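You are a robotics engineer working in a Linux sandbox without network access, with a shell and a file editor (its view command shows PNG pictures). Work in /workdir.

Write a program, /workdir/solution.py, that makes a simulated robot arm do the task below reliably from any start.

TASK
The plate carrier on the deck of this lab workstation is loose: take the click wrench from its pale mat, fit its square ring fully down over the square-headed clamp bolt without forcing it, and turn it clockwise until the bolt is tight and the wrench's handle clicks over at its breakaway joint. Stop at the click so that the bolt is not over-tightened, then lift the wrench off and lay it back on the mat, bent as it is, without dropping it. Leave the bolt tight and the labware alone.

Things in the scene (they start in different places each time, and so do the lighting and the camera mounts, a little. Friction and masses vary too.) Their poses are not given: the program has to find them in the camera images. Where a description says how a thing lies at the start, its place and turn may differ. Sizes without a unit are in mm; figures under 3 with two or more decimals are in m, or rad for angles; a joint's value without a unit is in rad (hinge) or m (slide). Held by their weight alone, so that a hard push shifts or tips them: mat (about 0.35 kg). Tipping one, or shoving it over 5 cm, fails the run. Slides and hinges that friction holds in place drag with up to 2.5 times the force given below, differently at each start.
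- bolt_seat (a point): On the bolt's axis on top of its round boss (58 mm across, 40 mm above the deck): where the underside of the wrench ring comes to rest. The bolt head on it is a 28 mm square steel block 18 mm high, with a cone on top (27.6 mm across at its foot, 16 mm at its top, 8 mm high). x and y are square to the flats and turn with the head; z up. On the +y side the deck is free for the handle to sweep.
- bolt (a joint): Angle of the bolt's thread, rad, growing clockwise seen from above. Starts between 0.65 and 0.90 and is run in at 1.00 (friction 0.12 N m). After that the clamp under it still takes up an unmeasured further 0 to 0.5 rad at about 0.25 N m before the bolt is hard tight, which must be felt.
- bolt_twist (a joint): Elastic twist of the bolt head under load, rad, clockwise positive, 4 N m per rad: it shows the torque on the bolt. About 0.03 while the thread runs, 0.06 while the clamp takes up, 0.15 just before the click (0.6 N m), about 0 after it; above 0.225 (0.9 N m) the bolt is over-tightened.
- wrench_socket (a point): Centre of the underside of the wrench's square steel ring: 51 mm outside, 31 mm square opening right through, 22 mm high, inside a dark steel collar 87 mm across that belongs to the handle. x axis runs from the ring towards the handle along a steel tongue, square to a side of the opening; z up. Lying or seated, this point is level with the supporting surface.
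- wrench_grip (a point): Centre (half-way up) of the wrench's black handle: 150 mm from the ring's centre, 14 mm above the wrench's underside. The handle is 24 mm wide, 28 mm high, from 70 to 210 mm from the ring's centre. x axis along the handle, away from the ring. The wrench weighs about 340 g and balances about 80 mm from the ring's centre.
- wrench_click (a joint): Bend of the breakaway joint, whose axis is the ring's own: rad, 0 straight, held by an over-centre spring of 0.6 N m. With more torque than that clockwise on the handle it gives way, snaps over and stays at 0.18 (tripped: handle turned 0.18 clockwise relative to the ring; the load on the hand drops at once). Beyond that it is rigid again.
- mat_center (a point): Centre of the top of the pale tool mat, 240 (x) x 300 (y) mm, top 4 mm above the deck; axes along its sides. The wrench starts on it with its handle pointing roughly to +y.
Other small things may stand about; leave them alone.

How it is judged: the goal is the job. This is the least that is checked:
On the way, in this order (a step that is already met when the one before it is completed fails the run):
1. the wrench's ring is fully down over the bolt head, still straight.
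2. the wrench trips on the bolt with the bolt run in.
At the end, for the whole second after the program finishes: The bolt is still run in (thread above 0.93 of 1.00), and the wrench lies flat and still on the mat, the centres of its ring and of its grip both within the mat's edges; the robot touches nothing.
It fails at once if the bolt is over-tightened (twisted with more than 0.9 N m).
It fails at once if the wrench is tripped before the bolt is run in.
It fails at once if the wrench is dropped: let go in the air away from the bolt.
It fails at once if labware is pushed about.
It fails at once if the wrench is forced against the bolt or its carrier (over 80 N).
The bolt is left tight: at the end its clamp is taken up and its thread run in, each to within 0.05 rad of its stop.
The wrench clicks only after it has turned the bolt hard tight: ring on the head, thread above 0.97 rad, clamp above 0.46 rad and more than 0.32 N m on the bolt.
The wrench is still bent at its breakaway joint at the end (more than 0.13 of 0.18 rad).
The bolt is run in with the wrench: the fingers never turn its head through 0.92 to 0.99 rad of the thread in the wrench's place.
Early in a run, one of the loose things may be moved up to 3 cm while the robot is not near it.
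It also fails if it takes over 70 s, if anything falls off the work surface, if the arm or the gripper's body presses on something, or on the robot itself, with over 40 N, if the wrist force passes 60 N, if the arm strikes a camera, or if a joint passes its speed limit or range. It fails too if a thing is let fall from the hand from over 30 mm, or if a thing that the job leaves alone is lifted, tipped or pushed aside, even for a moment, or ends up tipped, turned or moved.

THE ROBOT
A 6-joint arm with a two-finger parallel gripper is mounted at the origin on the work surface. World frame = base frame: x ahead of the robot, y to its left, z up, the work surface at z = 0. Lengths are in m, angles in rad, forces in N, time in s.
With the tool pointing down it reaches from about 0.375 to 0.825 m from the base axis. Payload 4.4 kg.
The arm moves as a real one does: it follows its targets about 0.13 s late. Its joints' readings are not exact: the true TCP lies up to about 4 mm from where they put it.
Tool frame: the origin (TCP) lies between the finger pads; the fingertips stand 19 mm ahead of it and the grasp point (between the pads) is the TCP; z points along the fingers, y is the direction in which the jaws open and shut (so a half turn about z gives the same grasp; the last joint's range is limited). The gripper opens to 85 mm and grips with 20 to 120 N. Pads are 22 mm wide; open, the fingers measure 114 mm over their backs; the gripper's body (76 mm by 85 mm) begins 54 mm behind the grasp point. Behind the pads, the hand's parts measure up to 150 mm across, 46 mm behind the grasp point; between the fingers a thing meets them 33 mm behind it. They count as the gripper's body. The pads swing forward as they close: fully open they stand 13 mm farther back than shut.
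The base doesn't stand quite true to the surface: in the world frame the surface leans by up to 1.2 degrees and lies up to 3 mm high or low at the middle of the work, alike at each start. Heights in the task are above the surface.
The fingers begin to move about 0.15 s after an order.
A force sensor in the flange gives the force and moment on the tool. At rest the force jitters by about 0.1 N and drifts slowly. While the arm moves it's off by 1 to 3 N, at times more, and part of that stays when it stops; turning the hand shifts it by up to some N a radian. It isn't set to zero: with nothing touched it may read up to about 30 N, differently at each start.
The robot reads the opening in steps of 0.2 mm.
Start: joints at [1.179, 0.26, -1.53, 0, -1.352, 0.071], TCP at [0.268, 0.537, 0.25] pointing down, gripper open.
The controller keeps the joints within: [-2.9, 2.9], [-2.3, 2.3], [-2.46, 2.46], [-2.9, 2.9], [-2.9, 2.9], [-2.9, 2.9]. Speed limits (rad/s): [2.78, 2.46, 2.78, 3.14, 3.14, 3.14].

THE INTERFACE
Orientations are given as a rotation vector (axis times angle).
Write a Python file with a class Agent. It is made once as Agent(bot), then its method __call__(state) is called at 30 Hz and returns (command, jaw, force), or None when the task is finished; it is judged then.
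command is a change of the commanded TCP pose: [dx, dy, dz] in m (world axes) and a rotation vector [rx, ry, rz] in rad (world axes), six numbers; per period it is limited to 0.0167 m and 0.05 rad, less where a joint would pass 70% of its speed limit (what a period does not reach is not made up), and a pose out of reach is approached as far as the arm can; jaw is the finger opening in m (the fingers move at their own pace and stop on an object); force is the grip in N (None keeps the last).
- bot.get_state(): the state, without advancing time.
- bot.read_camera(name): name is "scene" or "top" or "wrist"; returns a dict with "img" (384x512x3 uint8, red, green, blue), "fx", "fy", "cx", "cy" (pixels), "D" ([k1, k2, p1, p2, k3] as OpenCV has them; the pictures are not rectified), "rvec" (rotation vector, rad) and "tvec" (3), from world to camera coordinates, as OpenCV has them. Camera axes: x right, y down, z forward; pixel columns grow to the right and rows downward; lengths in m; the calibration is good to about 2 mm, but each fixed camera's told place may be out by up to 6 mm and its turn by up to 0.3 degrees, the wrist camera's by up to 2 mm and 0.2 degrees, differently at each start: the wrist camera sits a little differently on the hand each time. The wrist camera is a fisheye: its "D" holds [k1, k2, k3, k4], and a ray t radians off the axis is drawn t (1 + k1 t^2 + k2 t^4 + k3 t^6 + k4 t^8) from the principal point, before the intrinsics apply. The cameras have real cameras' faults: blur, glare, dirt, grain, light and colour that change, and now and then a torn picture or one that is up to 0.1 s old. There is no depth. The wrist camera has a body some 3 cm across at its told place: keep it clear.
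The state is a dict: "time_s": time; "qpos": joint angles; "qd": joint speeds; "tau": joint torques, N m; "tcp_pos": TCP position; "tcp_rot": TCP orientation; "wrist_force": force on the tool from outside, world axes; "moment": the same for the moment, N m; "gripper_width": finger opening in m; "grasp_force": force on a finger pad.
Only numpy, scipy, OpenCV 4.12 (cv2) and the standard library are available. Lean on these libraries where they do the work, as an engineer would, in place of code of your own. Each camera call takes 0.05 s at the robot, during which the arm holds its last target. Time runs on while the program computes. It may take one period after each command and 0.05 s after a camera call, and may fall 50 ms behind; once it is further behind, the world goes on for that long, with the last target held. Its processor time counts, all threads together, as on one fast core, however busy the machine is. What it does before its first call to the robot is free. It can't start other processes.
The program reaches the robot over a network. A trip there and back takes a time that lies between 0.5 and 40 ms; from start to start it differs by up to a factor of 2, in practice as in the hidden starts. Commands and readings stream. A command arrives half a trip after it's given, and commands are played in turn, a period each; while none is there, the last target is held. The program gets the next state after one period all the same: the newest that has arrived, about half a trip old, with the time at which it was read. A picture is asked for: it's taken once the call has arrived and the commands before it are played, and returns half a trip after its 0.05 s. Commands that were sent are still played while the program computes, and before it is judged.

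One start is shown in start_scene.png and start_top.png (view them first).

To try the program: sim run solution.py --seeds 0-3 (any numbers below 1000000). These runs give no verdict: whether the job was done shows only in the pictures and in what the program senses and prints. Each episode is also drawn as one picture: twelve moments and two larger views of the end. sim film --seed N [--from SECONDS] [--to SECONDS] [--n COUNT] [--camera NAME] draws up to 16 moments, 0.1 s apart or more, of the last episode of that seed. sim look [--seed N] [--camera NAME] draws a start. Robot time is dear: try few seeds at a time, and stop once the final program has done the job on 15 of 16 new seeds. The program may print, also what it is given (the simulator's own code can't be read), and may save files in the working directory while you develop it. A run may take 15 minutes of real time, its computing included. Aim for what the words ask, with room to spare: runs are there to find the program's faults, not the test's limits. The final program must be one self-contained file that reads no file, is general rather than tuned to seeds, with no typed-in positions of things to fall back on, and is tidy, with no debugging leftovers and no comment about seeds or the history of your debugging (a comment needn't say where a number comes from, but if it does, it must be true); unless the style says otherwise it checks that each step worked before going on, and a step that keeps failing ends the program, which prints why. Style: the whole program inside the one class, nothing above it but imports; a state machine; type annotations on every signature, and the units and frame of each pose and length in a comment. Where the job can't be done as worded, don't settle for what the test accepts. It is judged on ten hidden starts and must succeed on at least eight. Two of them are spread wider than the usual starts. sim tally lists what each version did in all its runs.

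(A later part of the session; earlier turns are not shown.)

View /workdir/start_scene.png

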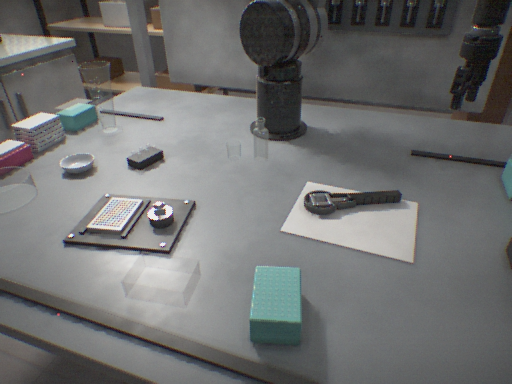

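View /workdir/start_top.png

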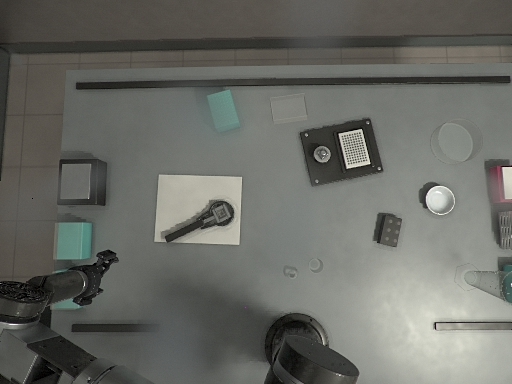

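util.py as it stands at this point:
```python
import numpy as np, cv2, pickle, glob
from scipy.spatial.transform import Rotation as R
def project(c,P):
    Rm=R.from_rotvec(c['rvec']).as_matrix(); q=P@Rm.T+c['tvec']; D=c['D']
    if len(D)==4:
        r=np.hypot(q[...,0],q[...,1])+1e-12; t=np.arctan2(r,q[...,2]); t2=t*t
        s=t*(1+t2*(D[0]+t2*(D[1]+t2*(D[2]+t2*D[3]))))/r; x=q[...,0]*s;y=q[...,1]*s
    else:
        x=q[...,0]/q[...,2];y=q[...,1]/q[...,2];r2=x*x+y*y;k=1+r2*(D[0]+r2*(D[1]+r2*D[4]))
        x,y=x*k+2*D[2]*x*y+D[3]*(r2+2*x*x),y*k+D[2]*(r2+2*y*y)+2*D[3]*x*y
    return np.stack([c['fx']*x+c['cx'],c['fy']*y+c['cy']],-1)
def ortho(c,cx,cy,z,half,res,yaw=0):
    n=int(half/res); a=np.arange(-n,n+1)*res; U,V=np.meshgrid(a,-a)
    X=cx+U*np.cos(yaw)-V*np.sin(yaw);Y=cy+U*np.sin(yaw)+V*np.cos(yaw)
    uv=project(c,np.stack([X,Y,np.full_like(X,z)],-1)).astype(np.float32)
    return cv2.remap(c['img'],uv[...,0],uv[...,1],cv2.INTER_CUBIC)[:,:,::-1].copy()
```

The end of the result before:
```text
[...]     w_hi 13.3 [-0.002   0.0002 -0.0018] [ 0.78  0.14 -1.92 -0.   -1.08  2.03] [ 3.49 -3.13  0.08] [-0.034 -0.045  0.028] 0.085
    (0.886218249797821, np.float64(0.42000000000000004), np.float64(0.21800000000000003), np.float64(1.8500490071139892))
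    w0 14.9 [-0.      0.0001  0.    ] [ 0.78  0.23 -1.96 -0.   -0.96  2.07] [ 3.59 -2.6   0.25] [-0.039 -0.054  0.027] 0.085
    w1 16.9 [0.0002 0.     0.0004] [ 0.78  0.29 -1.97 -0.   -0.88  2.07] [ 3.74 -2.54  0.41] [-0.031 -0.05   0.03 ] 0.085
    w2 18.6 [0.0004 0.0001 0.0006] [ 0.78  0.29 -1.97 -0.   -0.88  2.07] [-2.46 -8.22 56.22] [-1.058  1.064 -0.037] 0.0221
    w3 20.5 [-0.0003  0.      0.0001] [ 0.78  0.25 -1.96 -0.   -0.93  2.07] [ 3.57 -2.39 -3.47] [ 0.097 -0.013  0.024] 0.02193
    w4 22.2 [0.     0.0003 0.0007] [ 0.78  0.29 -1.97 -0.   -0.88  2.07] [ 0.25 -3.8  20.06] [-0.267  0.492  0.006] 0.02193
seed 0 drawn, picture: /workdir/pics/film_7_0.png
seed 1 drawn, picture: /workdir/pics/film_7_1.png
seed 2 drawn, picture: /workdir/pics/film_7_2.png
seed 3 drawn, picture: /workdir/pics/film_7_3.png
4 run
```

```bash
cd /workdir; cat > v2.py <<'E'
from util import *
O=[];H=[]
def nrm(i):
    i=i.astype(float);return np.clip(i*240/np.percentile(i,99),0,255).astype(np.uint8)
for f in sorted(glob.glob('data/p2*')):
    log,sh=pickle.load(open(f,'rb'));S={}
    for t,c,_ in sh:S.setdefault(t,[]).append(c)
    w,b=S['det'][0]
    O.append(np.hstack([nrm(np.mean([ortho(c,b[1],b[2],.058,.05,.00028) for c in S[t]],0)) for t in ['b0','b1','b2','b3','b4']]))
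    H.append(np.hstack([nrm(S[t][0]['img'][:,:,::-1]) for t in ['b0','w2','w3']]))
cv2.imwrite('/tmp/m.png',np.vstack(H));cv2.imwrite('/tmp/o.png',np.vstack(O))
log,sh=pickle.load(open(sorted(glob.glob('data/p2*'))[0],'rb'))
for l in log[::2]:
    if 16.8<l['time_s']<22.4: print(round(l['time_s'],2),(l['cp']*1000).round(1),((l['tcp_pos']-l['cp'])*1000).round(2),l['wrist_force'].round(1),l['moment'].round(2),l['gripper_width'],round(l['grasp_force'],1))
E
python3 v2.py
```

View /tmp/m.png

View /tmp/o.png

```text
16.84 [566.7 314.9  32. ] [ 0.24 -0.09  0.36] [-5.7 -4.5 -4.2] [ 0.05  0.02 -0.08] 0.085 0.0
17.1 [566.7 314.9  32. ] [ 0.21 -0.09  0.35] [-5.8 -4.3 -4. ] [ 0.05  0.02 -0.08] 0.085 0.0
17.17 [566.7 314.9  32. ] [ 0.24 -0.08  0.35] [-5.9 -4.7 -4.1] [ 0.04  0.02 -0.09] 0.085 0.0
17.23 [566.7 314.9  32. ] [ 0.23 -0.1   0.36] [-5.6 -4.5 -4. ] [ 0.05  0.02 -0.09] 0.08449000000000001 0.0
17.3 [566.7 314.9  32. ] [ 0.23 -0.08  0.36] [-6.  -4.2 -4.1] [ 0.04  0.03 -0.08] 0.07616 0.0
17.37 [566.7 314.9  32. ] [ 0.22 -0.09  0.37] [-5.6 -4.6 -4.2] [ 0.05  0.03 -0.09] 0.06698000000000001 0.0
17.43 [566.7 314.9  32. ] [ 0.23 -0.07  0.37] [-5.8 -4.4 -4. ] [ 0.05  0.02 -0.08] 0.05729000000000001 0.0
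17.5 [566.7 314.9  32. ] [ 0.22 -0.09  0.36] [-5.7 -4.4 -4.2] [ 0.05  0.02 -0.08] 0.04726 0.0
17.57 [566.7 314.9  32. ] [ 0.23 -0.08  0.35] [-5.7 -4.5 -4. ] [ 0.05  0.02 -0.08] 0.036890000000000006 0.0
17.63 [566.7 314.9  32. ] [ 0.22 -0.11  0.34] [-5.7 -4.4 -4.1] [ 0.04  0.02 -0.09] 0.026350000000000002 0.0
17.7 [566.7 314.9  32. ] [0.45 0.01 0.64] [-10.7  -0.7  35.4] [ 0.75  0.86 -0.16] 0.0221 100.0
17.77 [566.7 314.9  32. ] [ 0.45 -0.01  0.63] [-11.7   0.   37.1] [ 0.92  1.02 -0.16] 0.0221 100.0
17.83 [566.7 314.9  32. ] [ 0.46 -0.    0.65] [-11.7   0.3  37. ] [ 0.93  1.02 -0.16] 0.0221 100.0
17.9 [566.7 314.9  32. ] [0.45 0.01 0.65] [-11.6   0.3  36.9] [ 0.93  1.02 -0.16] 0.0221 100.0
17.97 [566.7 314.9  32. ] [0.46 0.   0.63] [-11.5   0.3  37.1] [ 0.93  1.02 -0.16] 0.0221 100.0
18.03 [566.7 314.9  32. ] [ 0.46 -0.01  0.63] [-11.6   0.1  37.2] [ 0.94  1.02 -0.16] 0.0221 100.0
18.1 [566.7 314.9  32. ] [ 0.45 -0.02  0.63] [-11.4   0.2  37.1] [ 0.93  1.03 -0.16] 0.0221 100.0
18.17 [566.7 314.9  32. ] [ 0.46 -0.01  0.65] [-11.6   0.2  37.1] [ 0.93  1.02 -0.16] 0.0221 100.0
18.23 [566.7 314.9  32. ] [ 0.44 -0.    0.62] [-11.6   0.2  37.1] [ 0.94  1.03 -0.16] 0.0221 100.0
18.3 [566.7 314.9  32. ] [ 0.44 -0.02  0.63] [-11.6   0.3  37.1] [ 0.93  1.03 -0.16] 0.0221 100.0
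18.37 [566.7 314.9  32. ] [ 0.45 -0.04  0.62] [-11.5   0.2  37.3] [ 0.93  1.02 -0.16] 0.0221 100.0
18.43 [566.7 314.9  32. ] [ 0.42 -0.01  0.62] [-11.8   0.1  36.9] [ 0.93  1.03 -0.16] 0.0221 100.0
18.5 [566.7 314.9  32. ] [ 0.46 -0.    0.64] [-11.7   0.2  37.2] [ 0.93  1.02 -0.16] 0.0221 100.0
18.57 [566.7 314.9  32. ] [ 0.45 -0.02  0.63] [-11.7   0.3  37.3] [ 0.94  1.02 -0.16] 0.0221 100.0
18.82 [566.7 314.9  32.6] [ 0.45 -0.01  0.06] [-11.5   0.1  37.2] [ 0.93  1.03 -0.16] 0.0221 100.0
18.89 [566.7 314.9  34.2] [ 0.47 -0.03 -1.54] [-11.6   0.2  37. ] [ 0.93  1.03 -0.16] 0.0221 100.0
18.96 [566.7 314.9  36.6] [ 0.45 -0.02 -3.94] [-11.3   0.1  36.4] [ 0.93  1.   -0.16] 0.0221 100.0
19.02 [566.7 314.9  39.5] [ 0.46 -0.03 -6.75] [-6.2 -2.7 -0.2] [ 0.39  0.01 -0.13] 0.02193 97.8
19.09 [566.7 314.9  42.8] [ 0.68  0.07 -9.43] [-5.8 -4.9 -8.5] [ 0.19  0.06 -0.08] 0.02193 98.1
19.16 [566.7 314.9  46.2] [ -0.17  -0.47 -11.22] [-6.1 -4.9 -8.7] [ 0.19  0.05 -0.09] 0.02193 98.1
19.23 [566.7 314.9  49.5] [ -1.23  -1.11 -11.46] [-5.4 -4.8 -8.5] [ 0.19  0.06 -0.08] 0.02193 98.1
19.29 [566.7 314.9  52.4] [ -1.42  -1.26 -10.15] [-5.1 -4.4 -9.1] [ 0.21  0.04 -0.08] 0.02193 98.1
19.36 [566.7 314.9  54.8] [-1.38 -1.24 -7.84] [-5.4 -4.5 -8.5] [ 0.2   0.04 -0.08] 0.02193 98.1
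19.43 [566.7 314.9  56.4] [-1.24 -1.17 -5.11] [-5.3 -4.6 -7.9] [ 0.2   0.04 -0.08] 0.02193 98.1
19.49 [566.7 314.9  57. ] [-1.23 -1.14 -2.41] [-5.5 -4.7 -7.7] [ 0.19  0.03 -0.07] 0.02193 98.1
19.56 [566.7 314.9  57. ] [-1.27 -1.18 -0.55] [-5.7 -4.8 -8.3] [ 0.19  0.06 -0.09] 0.02193 98.1
19.62 [566.7 314.9  57. ] [-0.94 -0.97  0.33] [-6.  -4.7 -8.5] [ 0.19  0.06 -0.09] 0.02193 98.1
19.69 [566.7 314.9  57. ] [-0.27 -0.53  1.06] [-6.1 -4.9 -8. ] [ 0.19  0.05 -0.09] 0.02193 98.1
19.76 [566.7 314.9  57. ] [ 0.39 -0.1   1.7 ] [-5.6 -4.7 -8.3] [ 0.2   0.03 -0.09] 0.02193 98.1
19.82 [566.7 314.9  57. ] [0.77 0.14 2.08] [-5.6 -4.8 -8.3] [ 0.2   0.03 -0.08] 0.02193 98.1
19.89 [566.7 314.9  57. ] [0.88 0.21 2.2 ] [-5.8 -4.6 -8.6] [ 0.2   0.04 -0.08] 0.02193 98.1
19.96 [566.7 314.9  57. ] [0.85 0.21 2.2 ] [-5.9 -4.8 -8.4] [ 0.2   0.04 -0.09] 0.02193 98.1
20.02 [566.7 314.9  57. ] [0.87 0.2  2.24] [-5.8 -4.7 -8.6] [ 0.21  0.05 -0.09] 0.02193 98.1
20.09 [566.7 314.9  57. ] [0.84 0.2  2.22] [-5.6 -4.8 -8.5] [ 0.2   0.05 -0.09] 0.02193 98.1
20.16 [566.7 314.9  57. ] [0.83 0.18 2.21] [-5.8 -4.7 -8.5] [ 0.2   0.04 -0.08] 0.02193 98.1
20.23 [566.7 314.9  57. ] [0.83 0.16 2.18] [-5.7 -4.6 -8.1] [ 0.2   0.04 -0.08] 0.02193 98.1
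20.29 [566.7 314.9  57. ] [0.67 0.1  1.81] [-5.7 -4.6 -8.5] [ 0.2   0.05 -0.09] 0.02193 98.1
20.36 [566.7 314.9  57. ] [ 0.47 -0.05  1.25] [-6.  -4.4 -8.4] [ 0.2   0.04 -0.08] 0.02193 98.1
20.43 [566.7 314.9  57. ] [ 0.29 -0.19  0.74] [-5.2 -4.3 -8.6] [ 0.2   0.04 -0.09] 0.02193 98.1
20.49 [566.7 314.9  57. ] [ 0.16 -0.27  0.35] [-5.4 -4.6 -8.2] [ 0.2   0.04 -0.09] 0.02193 98.1
20.74 [566.7 314.9  56.8] [0.37 0.4  0.8 ] [-5.7 -4.7 -7.7] [ 0.19  0.03 -0.08] 0.02193 98.1
20.81 [566.7 314.9  56.2] [0.58 0.54 1.59] [-5.7 -4.9 -7.7] [ 0.19  0.04 -0.09] 0.02193 98.1
20.88 [566.7 314.9  55.2] [0.6  0.53 2.55] [-5.8 -4.9 -8. ] [ 0.19  0.05 -0.08] 0.02193 98.1
20.94 [566.7 314.9  54. ] [0.54 0.5  3.6 ] [-5.7 -4.7 -7.8] [ 0.2   0.04 -0.08] 0.02193 98.1
21.01 [566.7 314.9  52.5] [0.29 0.38 4.43] [-5.4 -4.4 -7.6] [ 0.19  0.03 -0.07] 0.02193 98.1
21.07 [566.7 314.9  50.8] [-0.15  0.08  4.97] [-5.7 -4.9 -7.5] [ 0.19  0.04 -0.08] 0.02193 98.1
21.14 [566.7 314.9  49. ] [-0.45 -0.13  5.27] [-6.  -4.9 -8.2] [ 0.17  0.09 -0.09] 0.02193 98.1
21.21 [566.7 314.9  47. ] [0.35 0.42 5.46] [-5.5 -4.5 -7.8] [ 0.2   0.02 -0.07] 0.02193 98.1
21.27 [566.7 314.9  45. ] [0.83 0.72 5.59] [-5.6 -4.1 -7.8] [ 0.19  0.04 -0.08] 0.02193 98.1
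21.34 [566.7 314.9  43. ] [1.3  1.02 5.78] [-5.8 -4.5 -7.8] [ 0.19  0.03 -0.09] 0.02193 98.1
21.41 [566.7 314.9  41. ] [1.72 1.3  5.95] [-5.5 -4.8 -7.6] [ 0.18  0.04 -0.08] 0.02193 98.1
21.48 [566.7 314.9  39.1] [2.12 1.54 6.1 ] [-5.7 -4.3 -7.5] [ 0.19  0.04 -0.09] 0.02193 98.1
21.54 [566.7 314.9  37.3] [2.35 1.71 6.07] [-5.3 -4.2 -7.5] [ 0.2   0.02 -0.07] 0.02193 98.1
21.61 [566.7 314.9  35.7] [1.95 1.45 5.42] [-5.9 -4.7 -7.3] [ 0.19  0.04 -0.08] 0.02193 98.1
21.68 [566.7 314.9  34.3] [1.14 0.91 4.34] [-5.6 -4.5 -7.6] [ 0.18  0.05 -0.08] 0.02193 98.1
21.74 [566.7 314.9  33.2] [0.47 0.49 3.27] [-5.8 -4.6 -7.7] [ 0.18  0.05 -0.08] 0.02193 98.1
21.81 [566.7 314.9  32.5] [0.1  0.27 2.38] [-5.4 -4.5 -7.4] [ 0.18  0.05 -0.08] 0.02193 98.1
21.88 [566.7 314.9  32.1] [0.04 0.23 1.61] [-5.5 -4.6 -7.6] [ 0.19  0.04 -0.08] 0.02193 98.1
21.94 [566.7 314.9  32. ] [0.06 0.24 0.9 ] [-5.9 -4.5 -6.6] [ 0.07  0.04 -0.11] 0.02193 98.1
22.01 [566.7 314.9  32. ] [0.1  0.24 0.73] [-8.5 -5.1  8. ] [-0.08  0.4  -0.11] 0.02193 100.2
22.07 [566.7 314.9  32. ] [0.11 0.26 0.76] [-8.7 -5.1  8.2] [-0.07  0.4  -0.11] 0.02193 100.2
22.14 [566.7 314.9  32. ] [0.11 0.24 0.73] [-8.6 -5.   8. ] [-0.06  0.39 -0.11] 0.02193 100.2
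22.21 [566.7 314.9  32. ] [0.12 0.26 0.75] [-8.6 -5.1  8.1] [-0.06  0.4  -0.12] 0.02193 100.2
```

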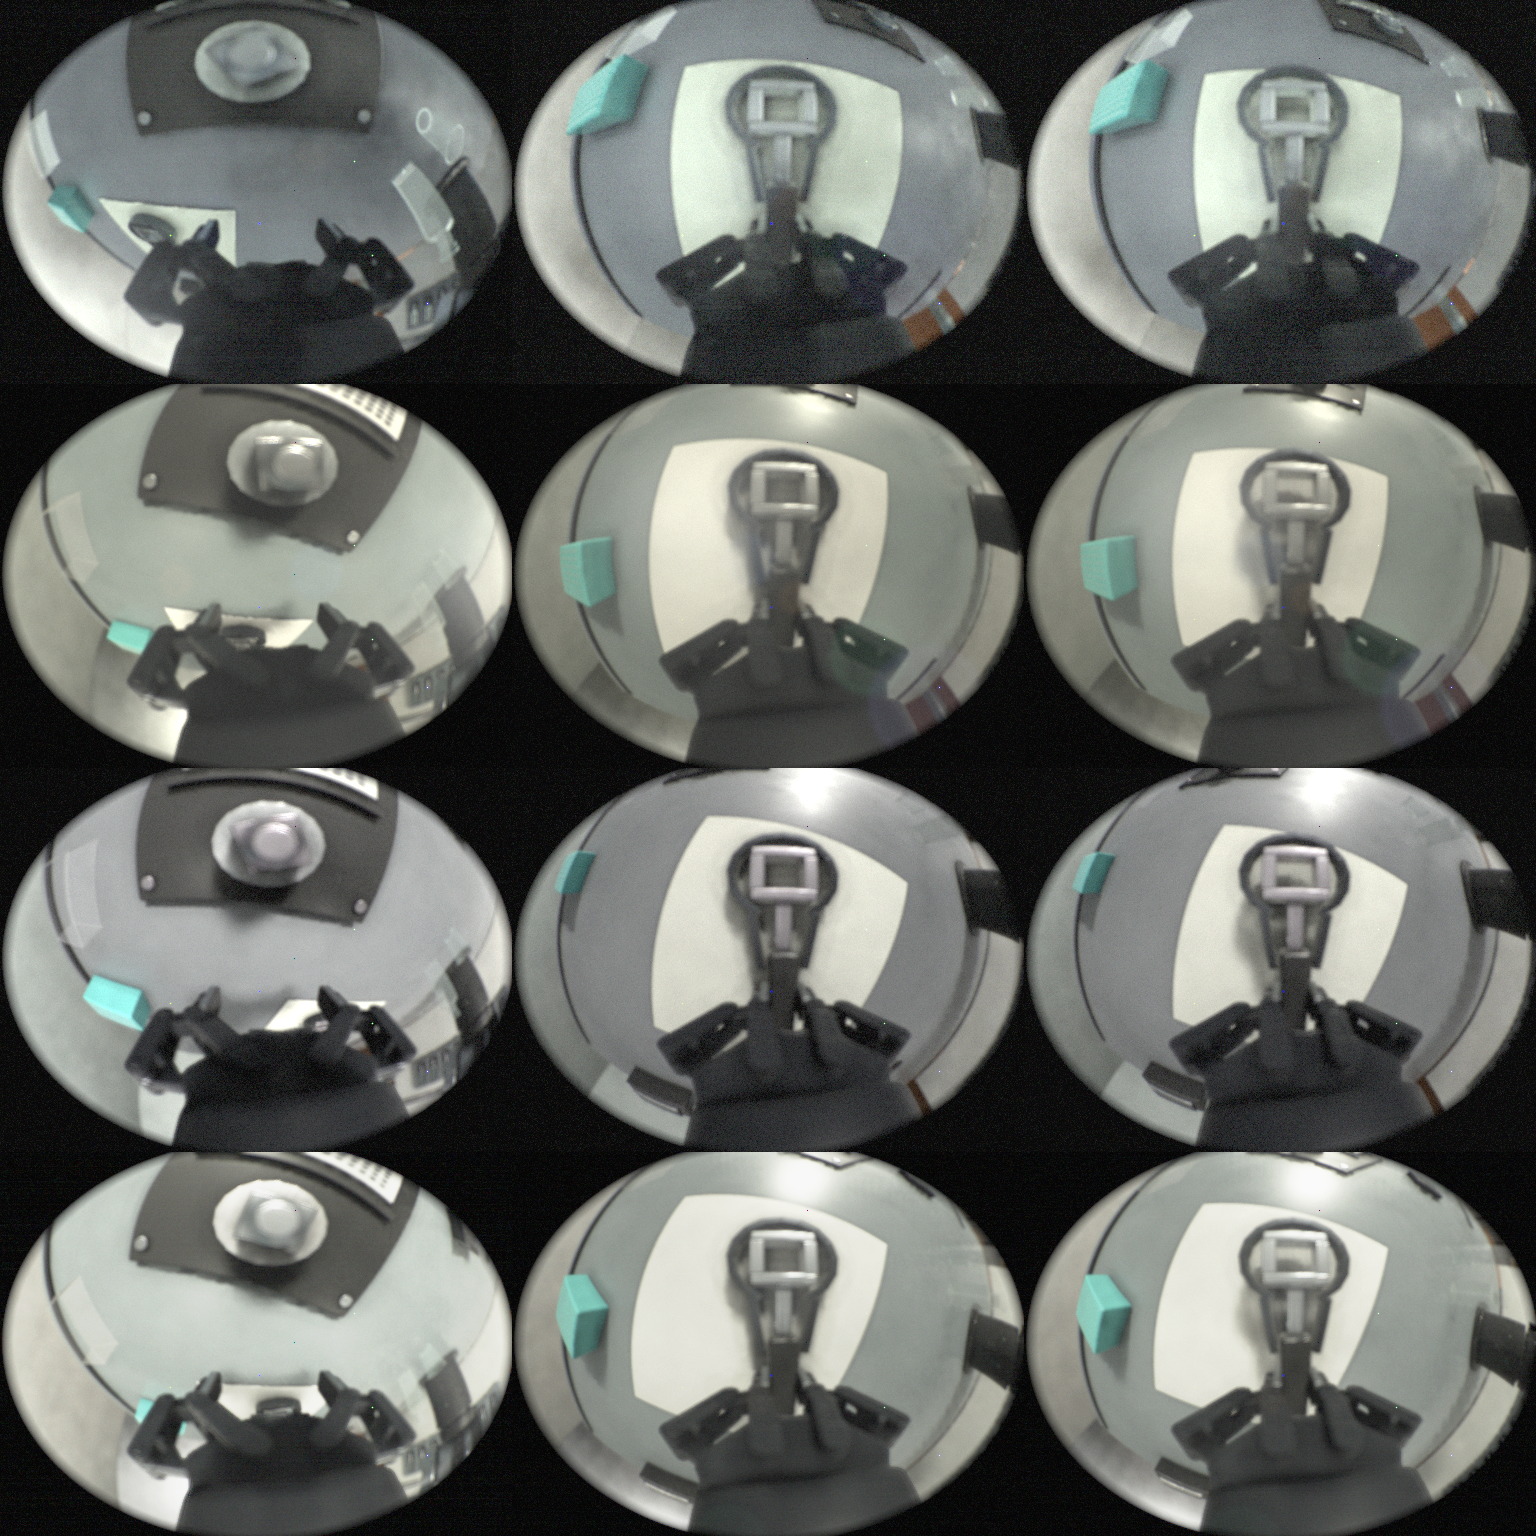

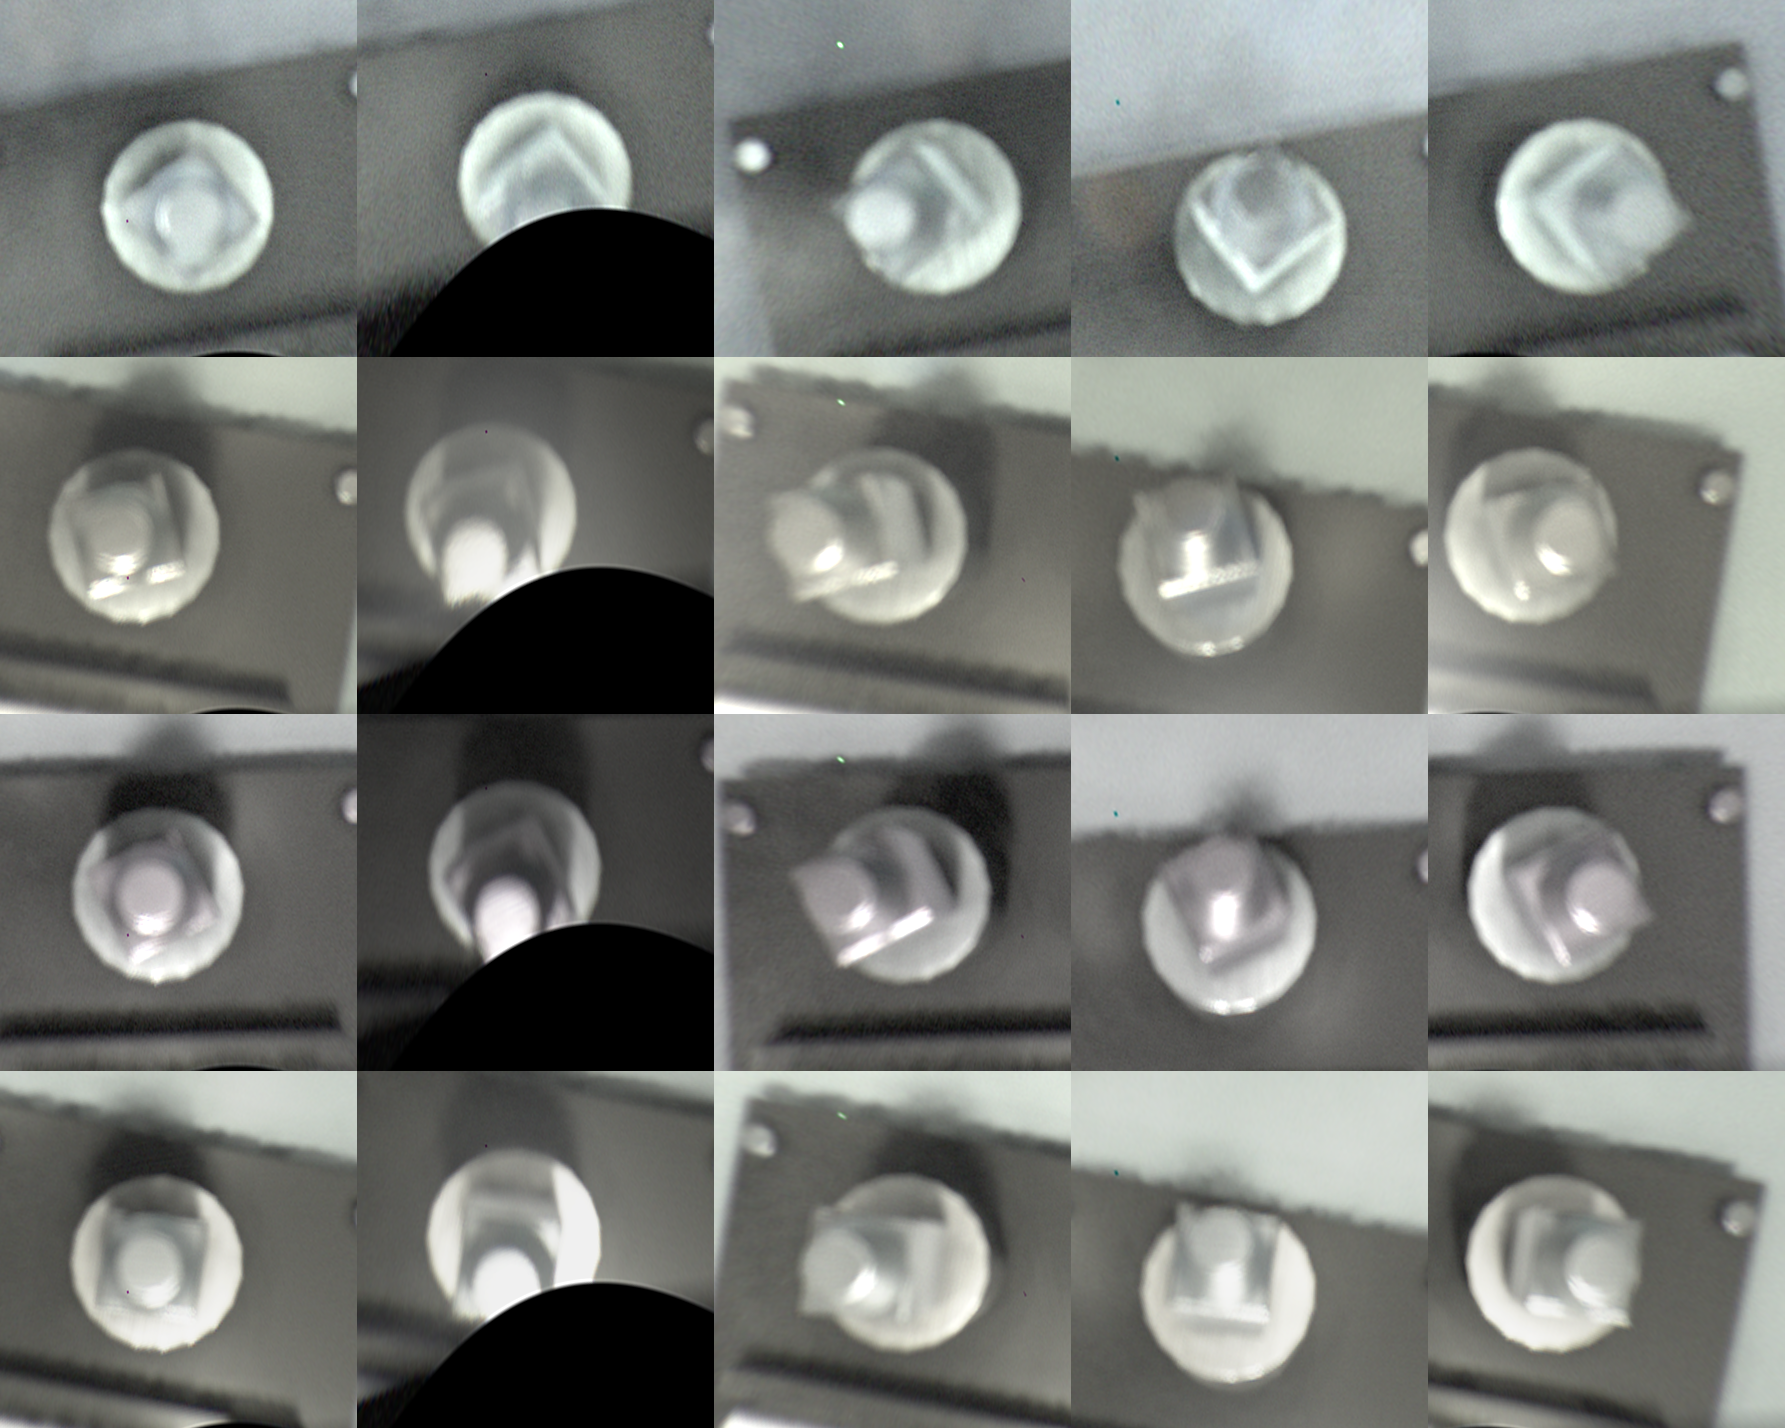

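```bash
cd /workdir; cat > fine.py <<'E'
from util import *
from scipy.optimize import least_squares
from scipy.ndimage import gaussian_filter1d, gaussian_filter
def prep(c):
    c=dict(c); c['g']=cv2.cvtColor(c['img'],cv2.COLOR_RGB2GRAY).astype(np.float32); c['R']=R.from_rotvec(c['rvec']).as_matrix(); c['o']=-c['R'].T@c['tvec']; return c
def sample(c,P):
    uv=project(c,P).astype(np.float32); return cv2.remap(c['g'],uv[...,0],uv[...,1],cv2.INTER_CUBIC,borderMode=cv2.BORDER_REPLICATE)
def rim(c,C,r,sign,span,ang):
    s=np.arange(-span,span,.0002); u=np.stack([np.cos(ang),np.sin(ang),0*ang],-1)
    p=sample(c,C+u[:,None]*(r+s)[None,:,None])
    g=sign*gaussian_filter(p,(.6,3),order=(0,1),mode='nearest')
    k=g.argmax(1); w=g.max(1); ok=(k>2)&(k<len(s)-3)&(w>.3*np.median(w))
    P=C+u*(r+s[k])[:,None]; return c['o'],(P-c['o'])[ok]
def circle(cs,C,r,sign,ang,free=(0,1,2,3),spans=(.008,.004,.003)):
    x=np.r_[C,r]; free=list(free)
    for span in spans:
        E=[rim(c,x[:3],x[3],sign,span,ang) for c in cs]
        O=np.vstack([np.tile(o,(len(d),1)) for o,d in E]);D=np.vstack([d for o,d in E])
        def f(v):
            y=x.copy();y[free]=v
            P=O+D*((y[2]-O[:,2])/D[:,2])[:,None]; return (np.linalg.norm(P[:,:2]-y[:2],axis=1)-y[3])*1000
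        s=least_squares(f,x[free],loss='cauchy',f_scale=.3,x_scale=.001); x[free]=s.x
    return x,np.mean(abs(s.fun)<.7)*len(D)/len(ang)/len(cs)
def head(c,C):
    th=np.radians(np.arange(0,360,1.)); n=np.stack([np.cos(th),np.sin(th),0*th],-1); t=np.stack([-np.sin(th),np.cos(th),0*th],-1)
    s=np.arange(.009,.019,.0004); l=np.linspace(-.0115,.0115,16); tot=0
    for h in (.018,0):
        P=C+[0,0,h]+n[:,None,None]*s[None,:,None,None]+t[:,None,None]*l[None,None,:,None]
        p=sample(c,P.reshape(360,-1,3)).reshape(360,len(s),len(l))
        g=gaussian_filter1d(p,1.2,axis=1,order=1,mode='nearest')[:,5:-5]
        g=np.sign(g)*np.sqrt(abs(g))
        e=(g.mean(2)**2).mean(1)
        if h==0: e*= (n@(c['o']-C)>.016)
        tot=tot+e
    tot=tot.reshape(4,90).sum(0); return tot/tot.mean()
def load(f):
    log,sh=pickle.load(open(f,'rb'));S={}
    for t,c,st in sh:
        if isinstance(c,dict): c=prep(c); c['st']=st
        S.setdefault(t,[]).append(c)
    return log,S
if __name__=='__main__':
  np.set_printoptions(suppress=True,precision=2,linewidth=200)
  A=np.radians(np.arange(0,360,4.))
  for f in sorted(glob.glob('data/p2*')):
    log,S=load(f); w,b=S['det'][0]; print(f,np.degrees(b[3]))
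    C=np.array([b[1],b[2],.04])
    x,q=circle(S['b_hi'],C,.029,-1,A,free=(0,1),spans=(.018,.008,.004)); print('hi',x*1000,q)
    x,q=circle(sum([S[t] for t in ['b0','b2','b3','b4']],[]),x[:3],.029,-1,A); print('all',x*1000,q)
    tot=0
    for t in ['b_hi','b0','b2','b3','b4']:
        y,q=circle(S[t],x[:3],x[3],-1,A,free=(0,1)); y2,_=circle(S[t],x[:3],x[3],-1,A,free=(0,1,2))
        h=sum(head(c,y[:3]) for c in S[t])/3
        if t!='b_hi':tot=tot+h
        print(t,(y-x)[:2]*1000,(y2-x)[:3]*1000,round(q,2),h.argmax(),h.max().round(2))
    print('yaw',tot.argmax(),tot.max()/4,(tot[::3]/4).round(1))
    w=S['det2'][0]; A2=w[3]+np.radians(np.arange(50,311,3.))
    x,q=circle(S['w_hi']+S['w0']+S['w1'],np.array([w[1],w[2],.024]),.0435,1,A2); print('collar',x*1000,q)
    for t in ['w_hi','w0','w1','w2','w3']:
        c=S[t][0];T=R.from_rotvec(c['st']['tcp_rot']);p=c['st']['tcp_pos']
        C=x[:3]+[0,0,.025*(t=='w3')]
        y,q=circle(S[t],C,x[3],1,A2,free=(0,1)); y2,_=circle(S[t],C,x[3],1,A2,free=(0,1,2))
        print(t,T.inv().apply(y[:3]-p)*1000,T.inv().apply(y2[:3]-p)*1000,round(q,2))
  for f in sorted(glob.glob('data/p1*')):
    log,S=load(f); w,b=S['det'][0]
    x,q=circle(S['b_hi'],np.array([b[1],b[2],.04]),.029,-1,A,free=(0,1),spans=(.018,.008,.004))
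    x,q=circle(S['b0']+S['b1']+S['b_hi'],x[:3],.029,-1,A); print('untilted',x*1000,q)
E
python3 fine.py
```

```text
data/p2_1799221165.774.pkl 102.0
hi [457.54 -48.62  40.    29.  ] 0.45925925925925926
all [457.39 -47.47  41.04  29.29] 0.8546296296296297
b_hi [-0.15 -0.56] [-0.12  0.04  3.88] 0.55 38 1.35
b0 [ 0.05 -0.17] [ 0.05 -0.16 -0.65] 1.0 38 2.26
b2 [0.03 0.04] [0.15 0.1  0.46] 0.84 38 1.76
b3 [0.03 0.09] [-0.02  0.05  0.22] 0.85 38 2.96
b4 [-0.14  0.05] [-0.55 -0.13  1.17] 0.74 36 1.89
yaw 38 2.2065964 [0.6 0.6 0.6 0.7 0.7 0.7 0.8 0.9 1.1 1.3 1.6 1.9 2.1 2.2 2.1 1.8 1.5 1.2 1.  0.8 0.7 0.6 0.6 0.6 0.5 0.5 0.6 0.6 0.6 0.6]
collar [583.19 204.55  27.65  43.77] 0.5197956577266922
w_hi [121.34  -3.77 103.5 ] [117.92  -3.54  96.86] 0.48
w0 [111.87  -1.29  42.48] [112.06  -1.26  42.9 ] 0.51
w1 [111.32  -0.81   4.95] [111.23  -0.83   4.89] 0.59
w2 [111.21  -0.65   5.24] [111.11  -0.74   5.05] 0.54
w3 [111.1   -0.8    4.83] [111.52  -0.86   6.06] 0.58
data/p2_1799221165.848.pkl 78.0
hi [554.81 -91.27  40.    29.  ] 0.6407407407407407
all [555.19 -90.01  41.28  29.23] 0.7703703703703703
b_hi [-0.5  -0.91] [-0.48 -0.92 -0.09] 0.65 11 1.8
b0 [-0.06  0.09] [-0.18  0.08 -0.5 ] 0.92 14 2.35
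b2 [ 0.05 -0.26] [0.7  0.09 1.8 ] 0.59 15 1.88
b3 [0.09 0.39] [0.15 0.24 0.36] 0.66 14 2.94
b4 [-0.04 -0.09] [-0.01 -0.09 -0.13] 0.92 17 1.48
yaw 15 2.1371717 [0.9 1.1 1.3 1.7 2.  2.1 1.9 1.5 1.2 1.  0.9 0.8 0.7 0.7 0.7 0.7 0.8 0.8 0.8 0.8 0.8 0.7 0.7 0.7 0.7 0.7 0.8 0.8 0.8 0.8]
collar [545.45 203.38  28.03  43.03] 0.6168582375478927
w_hi [111.79  12.12 101.66] [111.61  12.1  100.82] 0.61
w0 [112.53   0.85  42.2 ] [112.62   0.88  42.36] 0.61
w1 [112.41   1.14   4.55] [112.41   1.09   4.61] 0.66
w2 [112.66   1.05   4.78] [112.63   1.05   4.74] 0.67
w3 [112.19   1.08   4.22] [112.48   1.04   4.79] 0.71
data/p2_1799221165.907.pkl 90.0
hi [599.28 -68.04  40.    29.  ] 0.5370370370370371
all [599.29 -66.62  41.6   29.31] 0.813888888888889
b_hi [-0.1  -0.71] [-0.06 -0.37  2.14] 0.68 85 1.21
b0 [0.05 0.1 ] [-0.14  0.08 -0.89] 0.94 25 1.29
b2 [-0.05  0.07] [0.52 0.12 1.71] 0.7 28 2.36
b3 [ 0.11 -0.06] [ 0.05  0.25 -0.48] 0.79 27 2.03
b4 [-0.03 -0.12] [-0.17 -0.13  0.59] 0.88 28 1.83
yaw 27 1.8670632 [0.8 0.8 0.9 0.9 1.  1.2 1.4 1.6 1.8 1.9 1.7 1.5 1.3 1.1 1.  0.9 0.8 0.8 0.7 0.7 0.7 0.7 0.7 0.7 0.7 0.7 0.7 0.7 0.8 0.8]
collar [420.2  216.26  29.27  42.59] 0.628352490421456
w_hi [110.09   4.26  99.46] [109.59   4.13  97.92] 0.59
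w0 [111.76   0.22  40.93] [111.98   0.26  41.22] 0.68
w1 [111.76   0.58   3.33] [112.06   0.67   3.63] 0.65
w2 [112.3    0.39   3.56] [112.36   0.43   3.73] 0.72
w3 [111.23   0.07   3.01] [111.63   0.07   3.8 ] 0.67
data/p2_1799221165.945.pkl 78.0
hi [ 591.24 -159.77   40.     29.  ] 0.5333333333333333
all [ 590.85 -158.47   41.53   29.48] 0.8351851851851851
b_hi [ 0.17 -0.53] [ 0.26 -0.27  1.37] 0.69 89 1.44
b0 [0.24 0.07] [-0.08  0.16 -1.1 ] 0.81 84 1.73
b2 [-0.17  0.26] [0.27 0.22 1.01] 0.79 77 1.54
b3 [0.28 0.01] [ 0.18  0.41 -0.57] 0.8 84 2.25
b4 [-0.07 -0.09] [-0.17 -0.11  0.4 ] 0.87 82 1.56
yaw 83 1.6803313 [1.4 1.3 1.1 1.1 1.  0.9 0.9 0.8 0.8 0.7 0.7 0.7 0.7 0.7 0.7 0.7 0.7 0.7 0.8 0.8 0.9 0.9 1.  1.1 1.3 1.4 1.5 1.6 1.7 1.6]
collar [502.76 144.62  28.55  42.94] 0.648786717752235
w_hi [107.51   8.33 100.19] [106.91   8.22  98.8 ] 0.56
w0 [111.84  -0.3   41.45] [111.89  -0.3   41.51] 0.71
w1 [111.68   0.07   4.03] [111.84   0.15   4.43] 0.75
w2 [111.67   0.1    4.27] [112.01   0.27   4.83] 0.69
w3 [110.59   0.19   3.66] [111.59   0.18   5.12] 0.73
untilted [ 591.15 -158.43   43.51   29.44] 0.6944444444444445
untilted [457.5  -47.76  41.98  29.69] 0.7129629629629628
```

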